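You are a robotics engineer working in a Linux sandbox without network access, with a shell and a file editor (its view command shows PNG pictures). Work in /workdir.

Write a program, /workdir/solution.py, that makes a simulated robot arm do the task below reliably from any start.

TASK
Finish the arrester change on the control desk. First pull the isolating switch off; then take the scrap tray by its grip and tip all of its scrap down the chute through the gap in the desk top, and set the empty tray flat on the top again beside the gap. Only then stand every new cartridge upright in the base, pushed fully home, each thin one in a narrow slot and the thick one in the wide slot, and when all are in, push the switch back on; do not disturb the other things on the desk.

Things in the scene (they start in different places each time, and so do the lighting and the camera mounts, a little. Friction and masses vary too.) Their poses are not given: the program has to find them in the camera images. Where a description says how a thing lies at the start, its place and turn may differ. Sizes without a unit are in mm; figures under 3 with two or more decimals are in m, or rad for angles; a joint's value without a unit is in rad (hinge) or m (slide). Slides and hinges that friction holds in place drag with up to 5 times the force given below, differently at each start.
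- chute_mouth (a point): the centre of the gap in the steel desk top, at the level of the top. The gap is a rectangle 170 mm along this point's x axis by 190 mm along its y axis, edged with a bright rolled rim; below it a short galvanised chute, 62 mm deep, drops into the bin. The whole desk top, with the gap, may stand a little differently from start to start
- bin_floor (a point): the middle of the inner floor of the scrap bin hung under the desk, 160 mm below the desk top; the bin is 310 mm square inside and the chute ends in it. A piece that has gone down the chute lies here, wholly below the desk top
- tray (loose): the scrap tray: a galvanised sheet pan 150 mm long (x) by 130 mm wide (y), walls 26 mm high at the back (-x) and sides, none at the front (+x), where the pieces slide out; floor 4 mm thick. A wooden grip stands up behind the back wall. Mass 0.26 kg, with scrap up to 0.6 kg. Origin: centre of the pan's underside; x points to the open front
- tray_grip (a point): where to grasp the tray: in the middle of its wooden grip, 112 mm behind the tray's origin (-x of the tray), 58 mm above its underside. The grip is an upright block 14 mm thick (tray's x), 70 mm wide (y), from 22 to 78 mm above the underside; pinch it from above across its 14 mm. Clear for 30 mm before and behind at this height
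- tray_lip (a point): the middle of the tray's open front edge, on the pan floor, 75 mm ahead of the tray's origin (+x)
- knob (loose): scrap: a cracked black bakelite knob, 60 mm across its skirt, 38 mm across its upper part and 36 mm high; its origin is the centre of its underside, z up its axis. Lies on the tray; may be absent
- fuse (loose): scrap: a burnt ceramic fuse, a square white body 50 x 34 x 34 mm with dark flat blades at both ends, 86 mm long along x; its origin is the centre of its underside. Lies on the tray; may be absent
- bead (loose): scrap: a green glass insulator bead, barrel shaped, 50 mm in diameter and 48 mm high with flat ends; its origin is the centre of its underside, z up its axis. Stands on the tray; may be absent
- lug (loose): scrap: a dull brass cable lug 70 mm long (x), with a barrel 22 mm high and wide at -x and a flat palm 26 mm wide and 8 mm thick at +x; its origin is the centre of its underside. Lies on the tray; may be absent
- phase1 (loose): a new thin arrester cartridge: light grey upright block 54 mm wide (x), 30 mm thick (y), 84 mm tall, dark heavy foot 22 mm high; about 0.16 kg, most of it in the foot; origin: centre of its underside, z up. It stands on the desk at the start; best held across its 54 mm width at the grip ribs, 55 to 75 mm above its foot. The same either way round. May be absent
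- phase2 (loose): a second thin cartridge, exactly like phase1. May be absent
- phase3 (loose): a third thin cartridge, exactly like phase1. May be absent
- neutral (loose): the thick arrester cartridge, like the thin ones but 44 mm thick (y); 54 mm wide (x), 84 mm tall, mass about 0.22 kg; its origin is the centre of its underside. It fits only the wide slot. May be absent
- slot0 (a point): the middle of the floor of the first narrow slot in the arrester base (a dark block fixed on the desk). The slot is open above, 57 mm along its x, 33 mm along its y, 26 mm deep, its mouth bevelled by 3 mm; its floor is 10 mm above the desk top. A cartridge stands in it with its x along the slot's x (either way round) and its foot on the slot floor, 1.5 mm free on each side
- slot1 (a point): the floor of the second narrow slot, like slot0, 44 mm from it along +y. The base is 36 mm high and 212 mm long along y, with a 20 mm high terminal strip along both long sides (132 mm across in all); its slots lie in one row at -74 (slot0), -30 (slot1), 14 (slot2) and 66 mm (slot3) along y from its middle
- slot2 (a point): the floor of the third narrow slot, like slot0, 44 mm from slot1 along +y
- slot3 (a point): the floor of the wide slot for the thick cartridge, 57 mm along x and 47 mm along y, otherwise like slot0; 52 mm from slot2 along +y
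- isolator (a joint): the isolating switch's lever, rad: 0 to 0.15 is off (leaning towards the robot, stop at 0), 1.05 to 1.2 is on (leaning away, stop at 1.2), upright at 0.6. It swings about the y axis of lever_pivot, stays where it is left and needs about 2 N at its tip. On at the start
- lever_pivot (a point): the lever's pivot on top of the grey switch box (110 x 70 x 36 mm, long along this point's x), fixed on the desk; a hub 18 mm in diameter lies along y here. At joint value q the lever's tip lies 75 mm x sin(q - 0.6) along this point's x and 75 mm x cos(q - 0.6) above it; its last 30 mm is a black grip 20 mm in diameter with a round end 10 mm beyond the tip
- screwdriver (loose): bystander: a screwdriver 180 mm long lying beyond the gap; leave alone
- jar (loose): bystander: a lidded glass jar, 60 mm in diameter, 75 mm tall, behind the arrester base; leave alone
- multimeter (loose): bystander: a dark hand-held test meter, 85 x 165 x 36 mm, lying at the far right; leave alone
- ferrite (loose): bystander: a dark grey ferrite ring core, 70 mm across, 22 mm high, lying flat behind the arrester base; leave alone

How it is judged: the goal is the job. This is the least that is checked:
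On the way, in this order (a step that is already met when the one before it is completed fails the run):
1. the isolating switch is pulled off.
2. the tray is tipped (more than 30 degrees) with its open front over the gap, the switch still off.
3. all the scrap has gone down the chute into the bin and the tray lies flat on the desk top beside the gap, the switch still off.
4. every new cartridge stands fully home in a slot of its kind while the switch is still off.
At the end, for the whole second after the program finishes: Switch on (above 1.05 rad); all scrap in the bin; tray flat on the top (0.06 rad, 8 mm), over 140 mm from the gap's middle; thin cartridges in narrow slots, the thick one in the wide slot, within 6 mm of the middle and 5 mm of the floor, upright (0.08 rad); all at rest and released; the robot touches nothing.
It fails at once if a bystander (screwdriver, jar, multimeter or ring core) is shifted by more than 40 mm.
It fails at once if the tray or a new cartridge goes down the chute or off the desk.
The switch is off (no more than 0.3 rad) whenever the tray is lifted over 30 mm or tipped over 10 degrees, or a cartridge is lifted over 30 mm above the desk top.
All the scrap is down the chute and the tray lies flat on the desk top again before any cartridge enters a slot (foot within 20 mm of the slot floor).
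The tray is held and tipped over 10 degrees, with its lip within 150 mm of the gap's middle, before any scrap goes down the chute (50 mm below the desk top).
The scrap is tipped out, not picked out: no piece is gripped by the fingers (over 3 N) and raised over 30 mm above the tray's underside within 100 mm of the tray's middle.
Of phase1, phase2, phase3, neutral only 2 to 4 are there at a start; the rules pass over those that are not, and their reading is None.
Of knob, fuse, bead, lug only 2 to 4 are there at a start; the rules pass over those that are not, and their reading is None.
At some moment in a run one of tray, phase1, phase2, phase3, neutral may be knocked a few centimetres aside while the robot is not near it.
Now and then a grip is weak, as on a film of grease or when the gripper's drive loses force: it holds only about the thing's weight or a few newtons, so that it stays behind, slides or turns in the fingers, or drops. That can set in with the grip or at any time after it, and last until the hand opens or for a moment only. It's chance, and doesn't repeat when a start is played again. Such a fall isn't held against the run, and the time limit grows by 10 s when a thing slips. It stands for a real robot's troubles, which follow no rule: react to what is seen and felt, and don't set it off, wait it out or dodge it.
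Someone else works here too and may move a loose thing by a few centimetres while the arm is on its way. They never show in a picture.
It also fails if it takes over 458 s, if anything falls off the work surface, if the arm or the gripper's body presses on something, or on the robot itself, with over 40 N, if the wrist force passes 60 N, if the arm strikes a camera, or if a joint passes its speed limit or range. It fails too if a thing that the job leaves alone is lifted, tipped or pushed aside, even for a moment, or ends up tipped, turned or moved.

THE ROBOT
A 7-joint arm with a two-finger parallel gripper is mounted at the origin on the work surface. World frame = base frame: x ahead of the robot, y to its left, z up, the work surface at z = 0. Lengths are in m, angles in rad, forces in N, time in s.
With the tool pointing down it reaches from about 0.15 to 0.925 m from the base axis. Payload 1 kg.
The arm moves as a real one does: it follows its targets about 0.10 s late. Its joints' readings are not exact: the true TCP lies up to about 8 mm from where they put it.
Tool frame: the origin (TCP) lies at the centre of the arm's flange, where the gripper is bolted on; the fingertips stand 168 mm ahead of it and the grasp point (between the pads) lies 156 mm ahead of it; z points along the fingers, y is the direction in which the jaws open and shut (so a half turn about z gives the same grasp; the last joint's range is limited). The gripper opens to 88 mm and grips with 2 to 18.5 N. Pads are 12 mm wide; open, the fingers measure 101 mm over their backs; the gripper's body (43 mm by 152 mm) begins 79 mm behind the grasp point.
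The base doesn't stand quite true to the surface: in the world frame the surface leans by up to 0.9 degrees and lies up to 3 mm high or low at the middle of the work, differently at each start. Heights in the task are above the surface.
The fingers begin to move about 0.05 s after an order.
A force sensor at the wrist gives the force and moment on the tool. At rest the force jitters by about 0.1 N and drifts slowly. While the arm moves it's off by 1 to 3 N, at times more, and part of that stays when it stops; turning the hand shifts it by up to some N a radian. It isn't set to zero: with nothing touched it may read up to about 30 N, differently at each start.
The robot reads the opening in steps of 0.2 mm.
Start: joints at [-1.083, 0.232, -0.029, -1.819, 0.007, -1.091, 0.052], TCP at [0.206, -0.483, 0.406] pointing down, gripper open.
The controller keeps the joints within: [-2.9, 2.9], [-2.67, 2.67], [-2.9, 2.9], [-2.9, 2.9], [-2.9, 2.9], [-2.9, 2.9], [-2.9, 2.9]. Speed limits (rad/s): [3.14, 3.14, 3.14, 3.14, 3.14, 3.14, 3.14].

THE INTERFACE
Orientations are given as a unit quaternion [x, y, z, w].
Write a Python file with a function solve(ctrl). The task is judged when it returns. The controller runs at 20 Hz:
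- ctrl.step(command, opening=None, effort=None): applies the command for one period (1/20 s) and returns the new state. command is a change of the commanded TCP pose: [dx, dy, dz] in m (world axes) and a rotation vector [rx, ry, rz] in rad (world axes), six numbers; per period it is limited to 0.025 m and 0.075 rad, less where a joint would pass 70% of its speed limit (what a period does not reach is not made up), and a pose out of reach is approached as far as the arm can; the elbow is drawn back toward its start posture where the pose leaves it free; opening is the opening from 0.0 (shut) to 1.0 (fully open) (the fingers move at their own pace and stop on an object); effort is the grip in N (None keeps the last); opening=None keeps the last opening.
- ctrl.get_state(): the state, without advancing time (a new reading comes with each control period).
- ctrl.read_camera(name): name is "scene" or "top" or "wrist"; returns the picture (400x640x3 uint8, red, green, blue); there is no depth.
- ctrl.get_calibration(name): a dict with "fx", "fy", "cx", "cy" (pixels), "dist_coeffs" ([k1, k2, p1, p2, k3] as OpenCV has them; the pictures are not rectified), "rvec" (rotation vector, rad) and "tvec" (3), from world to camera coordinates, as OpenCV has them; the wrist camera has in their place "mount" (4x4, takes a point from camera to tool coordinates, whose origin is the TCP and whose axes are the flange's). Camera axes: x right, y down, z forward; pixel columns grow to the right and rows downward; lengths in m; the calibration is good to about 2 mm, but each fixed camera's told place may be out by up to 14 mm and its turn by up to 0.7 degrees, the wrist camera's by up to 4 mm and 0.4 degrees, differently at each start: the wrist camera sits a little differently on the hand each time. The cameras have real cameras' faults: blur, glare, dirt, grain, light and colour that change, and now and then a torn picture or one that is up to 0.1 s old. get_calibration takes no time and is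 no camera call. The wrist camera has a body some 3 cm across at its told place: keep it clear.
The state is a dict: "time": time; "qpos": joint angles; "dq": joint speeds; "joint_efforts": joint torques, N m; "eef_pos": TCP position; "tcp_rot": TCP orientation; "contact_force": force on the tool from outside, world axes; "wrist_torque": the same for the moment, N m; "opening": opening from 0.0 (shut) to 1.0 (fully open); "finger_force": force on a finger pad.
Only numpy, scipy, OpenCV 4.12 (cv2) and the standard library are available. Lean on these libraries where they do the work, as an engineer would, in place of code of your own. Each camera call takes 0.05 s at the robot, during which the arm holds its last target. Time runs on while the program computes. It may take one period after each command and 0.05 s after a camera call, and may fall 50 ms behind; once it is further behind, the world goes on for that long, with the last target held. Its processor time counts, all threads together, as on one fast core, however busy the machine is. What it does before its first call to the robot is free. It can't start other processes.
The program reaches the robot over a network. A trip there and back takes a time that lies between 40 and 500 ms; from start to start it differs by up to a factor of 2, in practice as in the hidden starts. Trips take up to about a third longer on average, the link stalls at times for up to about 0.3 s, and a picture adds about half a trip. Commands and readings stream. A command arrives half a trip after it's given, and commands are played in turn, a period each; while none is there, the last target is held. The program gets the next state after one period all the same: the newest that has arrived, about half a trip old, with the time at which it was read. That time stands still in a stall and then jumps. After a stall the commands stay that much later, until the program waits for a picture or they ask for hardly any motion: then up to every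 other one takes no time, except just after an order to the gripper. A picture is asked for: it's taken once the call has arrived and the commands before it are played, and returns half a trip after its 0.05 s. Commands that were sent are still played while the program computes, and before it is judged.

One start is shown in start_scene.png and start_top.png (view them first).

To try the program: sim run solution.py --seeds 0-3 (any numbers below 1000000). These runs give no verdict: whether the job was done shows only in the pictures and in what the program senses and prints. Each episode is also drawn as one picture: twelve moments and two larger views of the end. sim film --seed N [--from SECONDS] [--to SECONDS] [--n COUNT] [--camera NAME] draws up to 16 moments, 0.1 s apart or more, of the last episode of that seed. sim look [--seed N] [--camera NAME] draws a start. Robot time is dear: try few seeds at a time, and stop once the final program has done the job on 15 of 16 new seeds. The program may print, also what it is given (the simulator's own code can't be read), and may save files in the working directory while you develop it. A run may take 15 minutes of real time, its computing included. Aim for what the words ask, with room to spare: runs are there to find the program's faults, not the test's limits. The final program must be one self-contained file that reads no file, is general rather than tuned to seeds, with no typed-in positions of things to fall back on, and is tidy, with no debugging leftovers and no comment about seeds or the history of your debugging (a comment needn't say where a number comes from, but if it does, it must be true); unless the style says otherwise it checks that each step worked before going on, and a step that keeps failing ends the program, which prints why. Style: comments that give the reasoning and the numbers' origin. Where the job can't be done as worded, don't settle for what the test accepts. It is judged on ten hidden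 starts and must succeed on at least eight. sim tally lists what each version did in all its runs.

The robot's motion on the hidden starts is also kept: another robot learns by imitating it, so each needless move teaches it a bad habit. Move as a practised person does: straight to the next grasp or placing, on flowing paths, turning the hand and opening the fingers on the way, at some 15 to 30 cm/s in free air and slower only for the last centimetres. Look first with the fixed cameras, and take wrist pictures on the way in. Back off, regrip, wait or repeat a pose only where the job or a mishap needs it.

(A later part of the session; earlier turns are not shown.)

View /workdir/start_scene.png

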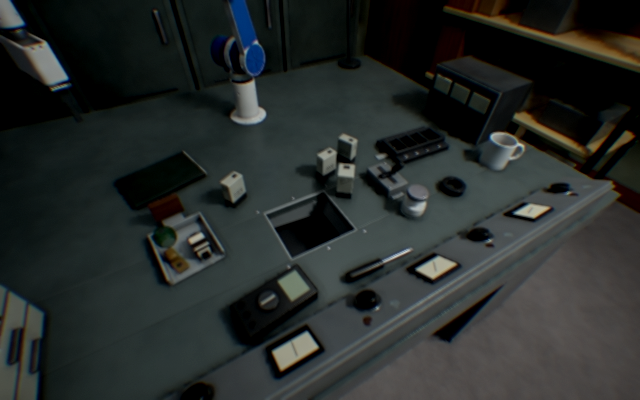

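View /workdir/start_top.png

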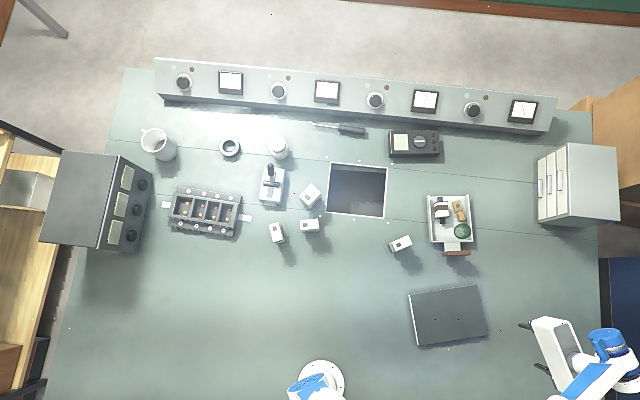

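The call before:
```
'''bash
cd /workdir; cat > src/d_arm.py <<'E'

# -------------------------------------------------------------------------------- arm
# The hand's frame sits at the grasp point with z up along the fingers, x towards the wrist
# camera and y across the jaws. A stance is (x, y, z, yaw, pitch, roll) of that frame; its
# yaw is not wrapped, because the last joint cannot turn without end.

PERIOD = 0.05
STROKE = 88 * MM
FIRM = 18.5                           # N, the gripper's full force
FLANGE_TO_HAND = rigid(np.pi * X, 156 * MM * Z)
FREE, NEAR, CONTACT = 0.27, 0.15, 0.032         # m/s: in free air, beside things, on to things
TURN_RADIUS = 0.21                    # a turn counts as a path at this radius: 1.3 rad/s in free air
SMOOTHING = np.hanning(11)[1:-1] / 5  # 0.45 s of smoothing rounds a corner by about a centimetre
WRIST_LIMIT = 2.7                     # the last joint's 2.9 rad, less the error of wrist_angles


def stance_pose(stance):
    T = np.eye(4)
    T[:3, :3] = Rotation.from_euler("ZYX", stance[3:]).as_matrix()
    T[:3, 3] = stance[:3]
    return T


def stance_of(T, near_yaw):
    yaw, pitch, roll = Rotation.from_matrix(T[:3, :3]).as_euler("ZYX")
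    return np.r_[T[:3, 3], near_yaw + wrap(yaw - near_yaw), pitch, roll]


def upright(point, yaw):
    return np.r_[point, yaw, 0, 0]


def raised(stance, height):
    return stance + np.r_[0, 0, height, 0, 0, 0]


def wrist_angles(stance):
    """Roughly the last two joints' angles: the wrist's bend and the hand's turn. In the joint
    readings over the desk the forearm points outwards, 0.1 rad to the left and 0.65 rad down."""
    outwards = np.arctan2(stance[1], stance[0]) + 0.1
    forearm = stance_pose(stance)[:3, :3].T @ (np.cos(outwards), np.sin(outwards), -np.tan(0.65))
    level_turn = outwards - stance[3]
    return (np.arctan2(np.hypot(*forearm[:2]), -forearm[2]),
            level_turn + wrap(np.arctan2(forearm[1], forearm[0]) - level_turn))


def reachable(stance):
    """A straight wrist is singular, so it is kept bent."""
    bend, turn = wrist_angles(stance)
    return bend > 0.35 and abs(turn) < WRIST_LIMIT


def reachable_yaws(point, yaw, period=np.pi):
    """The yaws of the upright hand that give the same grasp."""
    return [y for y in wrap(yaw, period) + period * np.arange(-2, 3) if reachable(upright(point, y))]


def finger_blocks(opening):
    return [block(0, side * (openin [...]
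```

```text
GAP_SIZE = np.array([170, 190]) * MM

BASE, SWITCH, TRAY, FINGERS = base_model(), switch_model(), tray_model(), finger_model()
CARTRIDGE = {thickness: cartridge_model(thickness) for thickness in (THIN, THICK)}
FALLEN_CARTRIDGE = {thickness: cartridge_model(thickness, fallen=True) for thickness in (THIN, THICK)}
GAP = Model(rectangle(0, 0, 0, 168, 188, DARKER) + rectangle(0, 0, 0, 180, 200, LIGHTER), spacing=10)
BALL = Model(disc(0, 0, 0, 10, DARKER, sides=24))
METER = Model(rectangle(0, 0, 35, 85, 165, DARKER) + rectangle(0, 44, 36, 56, 44, LIGHTER), spacing=8)


seed 0: ran (56.49 s, 4.55 s of it while the program computed)
  peaks (forces smoothed over 0.04 s; joint_speed as a share of its limit): {'wrist_N': 29.98, 'joint_speed': 0.52}; upsets: ['tray knocked at 52.8 s']
  printed:
      0.3 #0 gap 0.93 [623.5 -65.4   0. ] [-0.9  0.   0. ]
      0.3 #0 base 0.89 [558.6 404.5   0. ] [3.6 0.  0. ]
      0.3 #0 switch 0.81 [609.7 216.8   0. ] [16.  0.  0.]
      0.3 #0 tray 0.9 [ 448.6 -313.1    0. ] [43.  0.  0.]
      0.3 #0 top: [30 0.86 [498.  -5.]] [30 0.85 [522. 103.]] [44 0.57 [ 375. -362.]]
      1.0 #1 fingers 0.94 [ 0.2  2.1 -2. ] [-0. -0. -0.]
      5.3 #2 switch 0.83 [598.6 210.9   8.8] [15.8  0.   0. ] [-11.1  -6.    8.8]
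      5.3 #2 lever 1.07 0.77 2.8
      8.4 #3 lever 0.0 0.73 1.9
     12.1 #4 tray 0.85 [ 442.3 -316.8    5.3] [43.3 -0.1  0.1] [ 4.8  2.3 -3.5]
     13.7 #5 top: [30 0.86 [486. -11.]] [30 0.84 [510.  97.]]
     20.6 #7 down 0.65 [ 560.3 -290.     4.2] [89.3  0.2 -0. ]
     23.6 #8 wrist: [30 0.83 [488.6  -7.3   6. ] [-15.6  -0.1   0.2]] [30 0.33 [501.2 -89.6   8.9] [89.2  0.  -0. ]] [44 0.15 [393.6  48.2   8.4] [88. -0.  0.]]
     25.2 #9 top: [30 0.83 [507.  97.]]
     28.4 #10 held 0.84 [ -1.4   0.4 -62.1] [90.  -0.1  0.9] 53.7
     28.4 #10 base 0.84 [549.9 396.9  11.7] [3.7 0.  0.2] [ 2.4 -1.6  2.9]
     30.4 #11 seated 0.38 [ 0.9 13.7 10.9] [ 0.6 -0.8  1.2] [-3.5  7.8 16.7] [-0.7 -0.1]
    seating: the cartridge caught on the slot's rim
     32.1 #12 shifted? 0.35 0.92 [ 15.   -0.1 -54.6] [ 90.   -0.  -24.3]
     32.1 #12 held 0.92 [ 15.   -0.1 -54.6] [ 90.   -0.  -24.3] 53.7
     32.1 #12 base 0.81 [549.3 398.3  11.5] [ 3.7 -0.   0.1] [-0.6  1.3 -0.2]
     36.0 #13 seated 0.42 [ 0.6 11.3  9.3] [ 0.4 -0.6  0.9] [-3.6  4.8 16.6] [24.4  0. ]
    seating: the cartridge caught on the slot's rim
     37.6 #14 shifted? 0.33 0.62 [ 21.   -0.2 -33.1] [ 90.   -0.  -37.7]
     37.6 #14 held 0.62 [ 21.   -0.2 -33.1] [ 90.   -0.  -37.7] 53.7
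     37.6 #14 base 0.67 [549.2 397.3  11.5] [ 3.8 -0.2  0.2] [-0.1 -0.9 -0. ]
     41.0 #15 seated 0.58 [ 0.9 -4.7  4.7] [-0.1 -0.2  0. ] [ -7.9 -13.7  25.1] [37.9  0.3]
    seating: the cartridge caught on the slot's rim
     42.5 #16 held 0.82 [ 20.3  -0.1 -33. ] [ 90.   -0.  -37.6] 53.7
     42.5 #16 base 0.7 [549.4 398.   11.6] [ 3.2 -0.1  0. ] [0.2 0.7 0.1]
     44.2 #17 seated 0.37 [ 8.3  5.4 22.7] [-0.1 -0.9  0.6] [-3.3 -5.7 31.1] [37.6  0.1]
    seating: the cartridge caught on the slot's rim
     45.5 #18 shifted? 0.36 0.76 [ 12.1   0.6 -36. ] [ 90.    0.  -33.9]
     45.5 #18 held 0.76 [ 12.1   0.6 -36. ] [ 90.    0.  -33.9] 53.7
     45.5 #18 base 0.7 [549.3 398.   11.7] [ 3.2 -0.   0.1] [-0.1  0.   0.2]
     48.3 #19 seated 0.27 [ 1.  -7.1  3.3] [-0.4 -0.1 -0.5] [-3.1 -9.4  9.6] [33.9  0. ]
    seating: the cartridge caught on the slot's rim
     49.9 #20 shifted? 0.17 0.54 [  5.6   1.8 -33.1] [90.   0.  -7.8]
     49.9 #20 held 0.54 [  5.6   1.8 -33.1] [90.   0.  -7.8] 53.7
     49.9 #20 base 0.73 [549.2 396.6  11.4] [ 3.7 -0.3  0.2] [-0.1 -1.4 -0.3]
     53.7 #21 seated 0.34 [ 3.4 -8.8  3.8] [-0.3 -0.  -0.3] [-10.2 -10.4  26. ] [8.  0.4]
    seating: the cartridge caught on the slot's rim
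    Stopped: a cartridge does not go into its slot
    KEY 1799221337877687
seed 4: ran (60.88 s, 2.84 s of it while the program computed)
  peaks (forces smoothed over 0.04 s; joint_speed as a share of its limit): {'wrist_N': 32.06, 'joint_speed': 0.45}
  printed:
      0.4 #0 gap 0.77 [613.8 -51.2   0. ] [-1.6  0.   0. ]
      0.4 #0 base 0.81 [407.1 326.4   0. ] [8.5 0.  0. ]
      0.4 #0 switch 0.83 [682.2  90.    0. ] [-15.3   0.    0. ]
      0.4 #0 tray 0.83 [ 543.4 -361.     0. ] [-82.9   0.    0. ]
      0.4 #0 top: [30 0.86 [438.  -2.]] [30 0.84 [549.  94.]]
      1.1 #1 fingers 0.96 [-2.4  1.   1.5] [-0. -0. -0.]
      5.4 #2 switch 0.84 [692.6  87.3   4.5] [-14.9   0.   -0. ] [10.4 -2.6  4.5]
      5.4 #2 lever 1.15 0.89 0.3
      8.7 #3 lever 0.05 0.69 1.3
     11.5 #4 tray 0.95 [ 553.8 -369.2    8. ] [-83.   -0.1  -0.1] [ 0.  -5.6  3.4]
     13.2 #5 top: [30 0.87 [450.  -8.]] [30 0.84 [561.  91.]]
     20.7 #7 down 0.91 [ 528.4 -272.     6.6] [-1.4 -0.1 -0.2]
     23.1 #8 wrist: [30 0.93 [447.   -9.8   5.6] [137.1   0.1   0. ]] [44 0.21 [ 492.5 -111.6    3.8] [-128.   -0.    0.]]
     24.8 #9 top: [30 0.83 [561.  91.]]
     27.4 #10 held 0.84 [  0.4   0.6 -60.9] [90.1  0.1  0.8] 53.7
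     27.4 #10 base 0.79 [415.  321.3   6.9] [ 8.9 -0.1 -0. ] [-2.5 -2.4  2.3]
     29.5 #11 seated 0.23 [ 1.8 17.   9.1] [-179.2    0.8   -1.3] [-6.1 10.1 20.4] [-0.8 -0. ]
    seating: the cartridge caught on the slot's rim
     31.1 #12 shifted? 0.34 0.82 [-23.3   0.2 -45. ] [90.  -0.  33.2]
     31.1 #12 held 0.82 [-23.3   0.2 -45. ] [90.  -0.  33.2] 53.7
     31.1 #12 base 0.85 [414.6 322.1   7.3] [ 9. -0.  0.] [-0.4  0.8  0.4]
     35.7 #13 seated 0.41 [ 1.6 -9.  -4.6] [179.5   0.2   0. ] [ -1.4 -13.2  15.8] [-33.3  -0.1]
    seating: the cartridge caught on the slot's rim
     37.3 #14 shifted? 0.43 0.83 [  4.7   0.5 -37.8] [90.1 -0.   1. ]
     37.3 #14 held 0.83 [  4.7   0.5 -37.8] [90.1 -0.   1. ] 53.7
     37.3 #14 base 0.85 [414.7 321.5   6.4] [ 8.9 -0.   0. ] [ 0.2 -0.6 -0.9]
     41.9 #15 seated 0.85 [-1.3 -1.   1.8] [-179.9    0.    -0.2] [-5.  -1.1 23.5] [-1.  -0.1]
     45.0 #16 wrist: [30 0.93 [560.1  92.1   6.8] [90.2 -0.1 -0.1]] [30 0.15 [493.3  -4.7   5.9] [94.6 -0.  -0. ]] [30 0.19 [514.6 196.9   4.6] [85.7  0.   0. ]]
     46.6 #17 top:
     49.7 #18 held 0.85 [ -0.9   0.6 -61.2] [90.  -0.   0.8] 53.7
     49.7 #18 base 0.77 [414.2 321.4   6.4] [ 8.9 -0.   0. ] [-0.5 -0.1 -0. ]
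     52.0 #19 seated 0.75 [2.2 1.2 2.1] [-179.9    0.4   -0.3] [-6.9 -3.3 32. ] [-0.8 -0.1]
     54.7 #20 switch 0.86 [695.3  85.3   7.4] [-15.  -0.  -0.] [ 2.7 -2.1  2.9]
     54.7 #20 lever 0.04 0.83 1.2
     58.1 #21 lever 1.145 0.68 0.7
    Done.
    KEY 1799221341488262
seed 5: ran (70.99 s, 1.38 s of it while the program computed)
  peaks (forces smoothed over 0.04 s; joint_speed as a share of its limit): {'wrist_N': 36.93, 'joint_speed': 0.51}; upsets: ['neutral knocked at 63.4 s']
  printed:
      0.5 #0 gap 0.91 [616.8 -28.6   0. ] [-1.  0.  0.]
      0.5 #0 base 0.9 [496.2 433.9   0. ] [-1.5  0.   0. ]
      0.5 #0 switch 0.82 [641.3 233.4   0. ] [4.1 0.  0. ]
      0.5 #0 tray 0.89 [ 556.9 -366.3    0. ] [-127.3    0.     0. ]
      0.5 #0 top: [44 0.93 [468. 217.]] [30 0.90 [ 510. -194.]] [30 0.90 [357. 331.]] [30 0.86 [435. -14.]]
      1.3 #1 fingers 0.95 [-4.3  1.8  0.1] [-0. -0. -0.]
      5.8 #2 switch 0.82 [640.  231.2   1.4] [4.4 0.1 0. ] [-1.3 -2.2  1.4]
      5.8 #2 lever 1.11 0.96 1.1
      9.2 #3 lever -0.01 0.72 2.8
     12.5 #4 tray 0.96 [ 563.1 -372.9   -1.6] [-126.9    0.    -0. ] [ 7.5 -4.4 -3. ]
     14.1 #5 top: [44 0.93 [468. 214.]] [30 0.90 [357. 331.]] [30 0.87 [ 510. -197.]]
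     23.3 #7 down 0.8 [ 520.4 -348.2   -2.1] [-0.8 -0.2  0.2]
     25.6 #8 wrist: [30 0.98 [ 513.4 -199.5   -0.5] [-59.8   0.    0. ]] [44 0.24 [ 493.  -263.2    1.3] [-120.3    0.    -0. ]]
     27.1 #9 top: [44 0.93 [468. 214.]] [30 0.90 [357. 331.]] [30 0.87 [432. -17.]]
     31.2 #10 held 0.94 [ -0.7   0.6 -62. ] [-90.1   0.   -0.1] 53.7
     31.2 #10 base 0.94 [496.6 430.6   9.2] [-1.6 -0.1  0.1] [ 1.7 -1.1  7.8]
     33.4 #11 seated 0.99 [-0.8 -0.3  0.7] [-0.  -0.1  0.3] [-0.7 -0.7  7.4] [-0.2 -0.1]
     35.8 #12 wrist: [30 0.98 [358.6 327.8   4.5] [-117.1    0.1    0.1]] [44 0.16 [411.4 318.7   0.8] [57.1 -0.   0. ]]
     37.2 #13 top: [44 0.93 [468. 214.]] [30 0.88 [432. -17.]]
     39.9 #14 held 0.86 [ -0.6   0.1 -62.2] [90.   0.1  0.1] 54.0
     39.9 #14 base 0.98 [496.6 430.5   9.3] [-1.6 -0.1  0.1] [ 0.  -0.1  0.2]
     42.1 #15 seated 0.95 [-1.  -0.   0.1] [180.    0.1  -0.1] [-0.8 -0.8  4.9] [-0.2  0. ]
     44.3 #16 wrist: [44 0.94 [468.2 215.8   3.6] [135.   -0.   -0.1]] [30 0.17 [490.5 103.1   1.5] [145.7  -0.    0. ]] [30 0.16 [499.9 302.4   1.6] [133.3   0.    0. ]] [30 0.09 [385.  216.3   1.4] [132.1  -0.   -0. ]]
     45.9 #17 top: [30 0.88 [432. -17.]]
     49.4 #18 held 0.81 [  0.3   0.5 -60.9] [90.1 -0.1 -0. ] 53.7
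     49.4 #18 base 0.8 [496.5 433.4  10.7] [-1.6  0.   0.1] [-0.1  2.9  1.4]
     51.5 #19 seated 0.76 [ 0.6 -0.8  1. ] [ 0.  -0.2 -0.1] [-1.5 -1.1  9.1] [ 0.1 -0.1]
     55.2 #20 wrist: [30 0.86 [435.6 -18.7   0.3] [78.6  0.  -0. ]] [30 0.12 [ 354.4 -109.6    1.3] [171.2  -0.   -0. ]]
     56.8 #21 top:
     60.0 #22 held 0.91 [  0.1   0.6 -62.3] [90.  -0.1  0.3] 53.7
     60.0 #22 base 0.88 [497.9 431.1   9.7] [-1.7 -0.1  0. ] [ 1.4 -2.4 -1. ]
     62.1 #23 seated 0.87 [-1.6 -1.1 -1. ] [180.   -0.    0.1] [-0.  -0.5  1.2] [-0.4 -0.1]
     64.8 #24 switch 0.8 [641.3 231.4   1.8] [ 5.  0. -0.] [1.3 0.2 0.4]
     64.8 #24 lever -0.01 0.76 0.5
     68.2 #25 lever 1.18 0.95 1.8
    Done.
    KEY 1799221352678502
seed 6: ran (70.74 s, 1.41 s of it while the program computed)
  peaks (forces smoothed over 0.04 s; joint_speed as a share of its limit): {'wrist_N': 32.82, 'joint_speed': 0.5}; upsets: ['tray knocked at 23.3 s']
  printed:
      0.4 #0 gap 0.87 [606.8 -62.8   0. ] [1.2 0.  0. ]
      0.4 #0 base 0.71 [537.4 383.6   0. ] [6.3 0.  0. ]
      0.4 #0 switch 0.77 [610.1 105.6   0. ] [-15.5   0.    0. ]
      0.4 #0 tray 0.76 [ 452.5 -289.2    0. ] [158.9   0.    0. ]
      0.4 #0 top: [44 0.91 [ 411. -140.]] [30 0.89 [381. 286.]] [30 0.84 [492.  70.]] [30 0.84 [459.  -5.]] [44 0.51 [ 534. -305.]]
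      1.3 #1 fingers 0.89 [-1.5  2.1 -3.1] [-0. -0. -0.]
      5.3 #2 switch 0.78 [613.  104.2   4.8] [-16.4  -0.   -0. ] [ 2.9 -1.4  4.8]
      5.3 #2 lever 1.2 0.89 0.8
      8.7 #3 lever 0.0 0.72 0.2
     12.0 #4 tray 0.95 [ 451.1 -287.8    7.2] [157.7   0.    0.1] [-4.2  2.9  2.4]
     13.7 #5 top: [44 0.91 [ 414. -143.]] [30 0.88 [384. 286.]] [30 0.84 [495.  67.]] [30 0.82 [462.  -5.]]
     21.3 #7 down 0.92 [ 562.8 -284.7    5. ] [91.6 -0.5  0.4]
     24.0 #8 wrist: [44 0.84 [ 409.6 -139.9    5.8] [-83.3  -0.    0.1]] [30 0.13 [364.8 -65.8   4.8] [179.4  -0.    0. ]] [44 0.14 [ 386.2 -248.5    4.5] [-164.2   -0.     0. ]] [30 0.17 [489.2 -38.9   5.1] [-85.   0.  -0.]]
     25.6 #9 top: [30 0.89 [384. 286.]] [30 0.84 [495.  67.]] [30 0.82 [462.  -5.]]
     29.4 #10 held 0.79 [  1.2   0.4 -60.7] [-90.   -0.   -0.7] 53.7
     29.4 #10 base 0.76 [547.1 383.7   9.4] [5.3 0.  0.1] [6.8 1.5 4.6]
     31.6 #11 seated 0.86 [ 0.2 -0.2  1.9] [180.    0.2  -0.3] [-1.9 -1.5 10.5] [-0.6  0. ]
     35.3 #12 wrist: [30 0.81 [387.6 284.3   7.5] [154.9   0.1  -0. ]] [30 0.15 [466.9 206.2   4.9] [-104.   -0.    0.]] [30 0.16 [277.5 346.2   6. ] [49.5 -0.  -0. ]] [44 0.20 [446.9 343.3   4.6] [-21.3   0.   -0. ]]
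     37.0 #13 top: [30 0.85 [495.  67.]] [30 0.83 [462.  -5.]]
     39.6 #14 held 0.86 [  1.4  -0.2 -62.3] [90.   0.  -0.4] 53.7
     39.6 #14 base 0.67 [546.6 381.5  10.2] [5.3 0.  0. ] [-0.5 -2.2  0.8]
     41.9 #15 seated 0.67 [-1.8  0.3  0.5] [-180.     0.1    0.1] [2.  0.1 2.2] [0.4 0. ]
     44.8 #16 wrist: [30 0.80 [462.5  -5.    5.6] [-19.   -0.1  -0. ]] [30 0.93 [497.8  67.6   7. ] [77.4 -0.  -0.1]] [30 0.30 [534.5  94.9   5.1] [165.9   0.   -0. ]]
     46.4 #17 top:
     49.8 #18 held 0.84 [ -1.4   0.6 -61.4] [-90.   -0.   -0.7] 53.7
     49.8 #18 base 0.69 [545.7 381.2   9.5] [ 5.4 -0.   0. ] [-0.9 -0.4 -0.7]
     52.0 #19 seated 0.88 [ 0.1 -0.8  0.8] [-0.  -0.1  0. ] [2.9 0.3 7.1] [-0.7  0. ]
     55.0 #20 wrist: [30 0.82 [460.7  -4.1   6.6] [-17.7  -0.1   0. ]] [30 0.08 [349.9 -21.1   6.1] [-21.5   0.    0. ]]
     56.6 #21 top:
     59.5 #22 held 0.88 [ -1.    0.5 -61.3] [-90.   -0.1  -0.7] 53.7
     59.5 #22 base 0.69 [546.  381.    9.2] [ 5.5 -0.   0. ] [ 0.3 -0.2 -0.3]
     61.9 #23 seated 0.81 [-0.8 -0.4  1. ] [-0.  -0.1 -0.1] [-1.8 -0.5  8.8] [-0.7  0. ]
     64.4 #24 switch 0.83 [616.1 102.4   6.1] [-16.3  -0.   -0. ] [ 3.1 -1.7  1.3]
     64.4 #24 lever 0.005 0.88 0.7
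     67.8 #25 lever 1.185 0.61 1.3
    Done.
    KEY 1799221363133844
seed 0 drawn, picture: /workdir/pics/film_38_0.png
seed 4 drawn, picture: /workdir/pics/film_38_4.png
seed 5 drawn, picture: /workdir/pics/film_38_5.png
seed 6 drawn, picture: /workdir/pics/film_38_6.png
4 run

real	1m41.503s
user	0m0.078s
sys	0m0.013s
```

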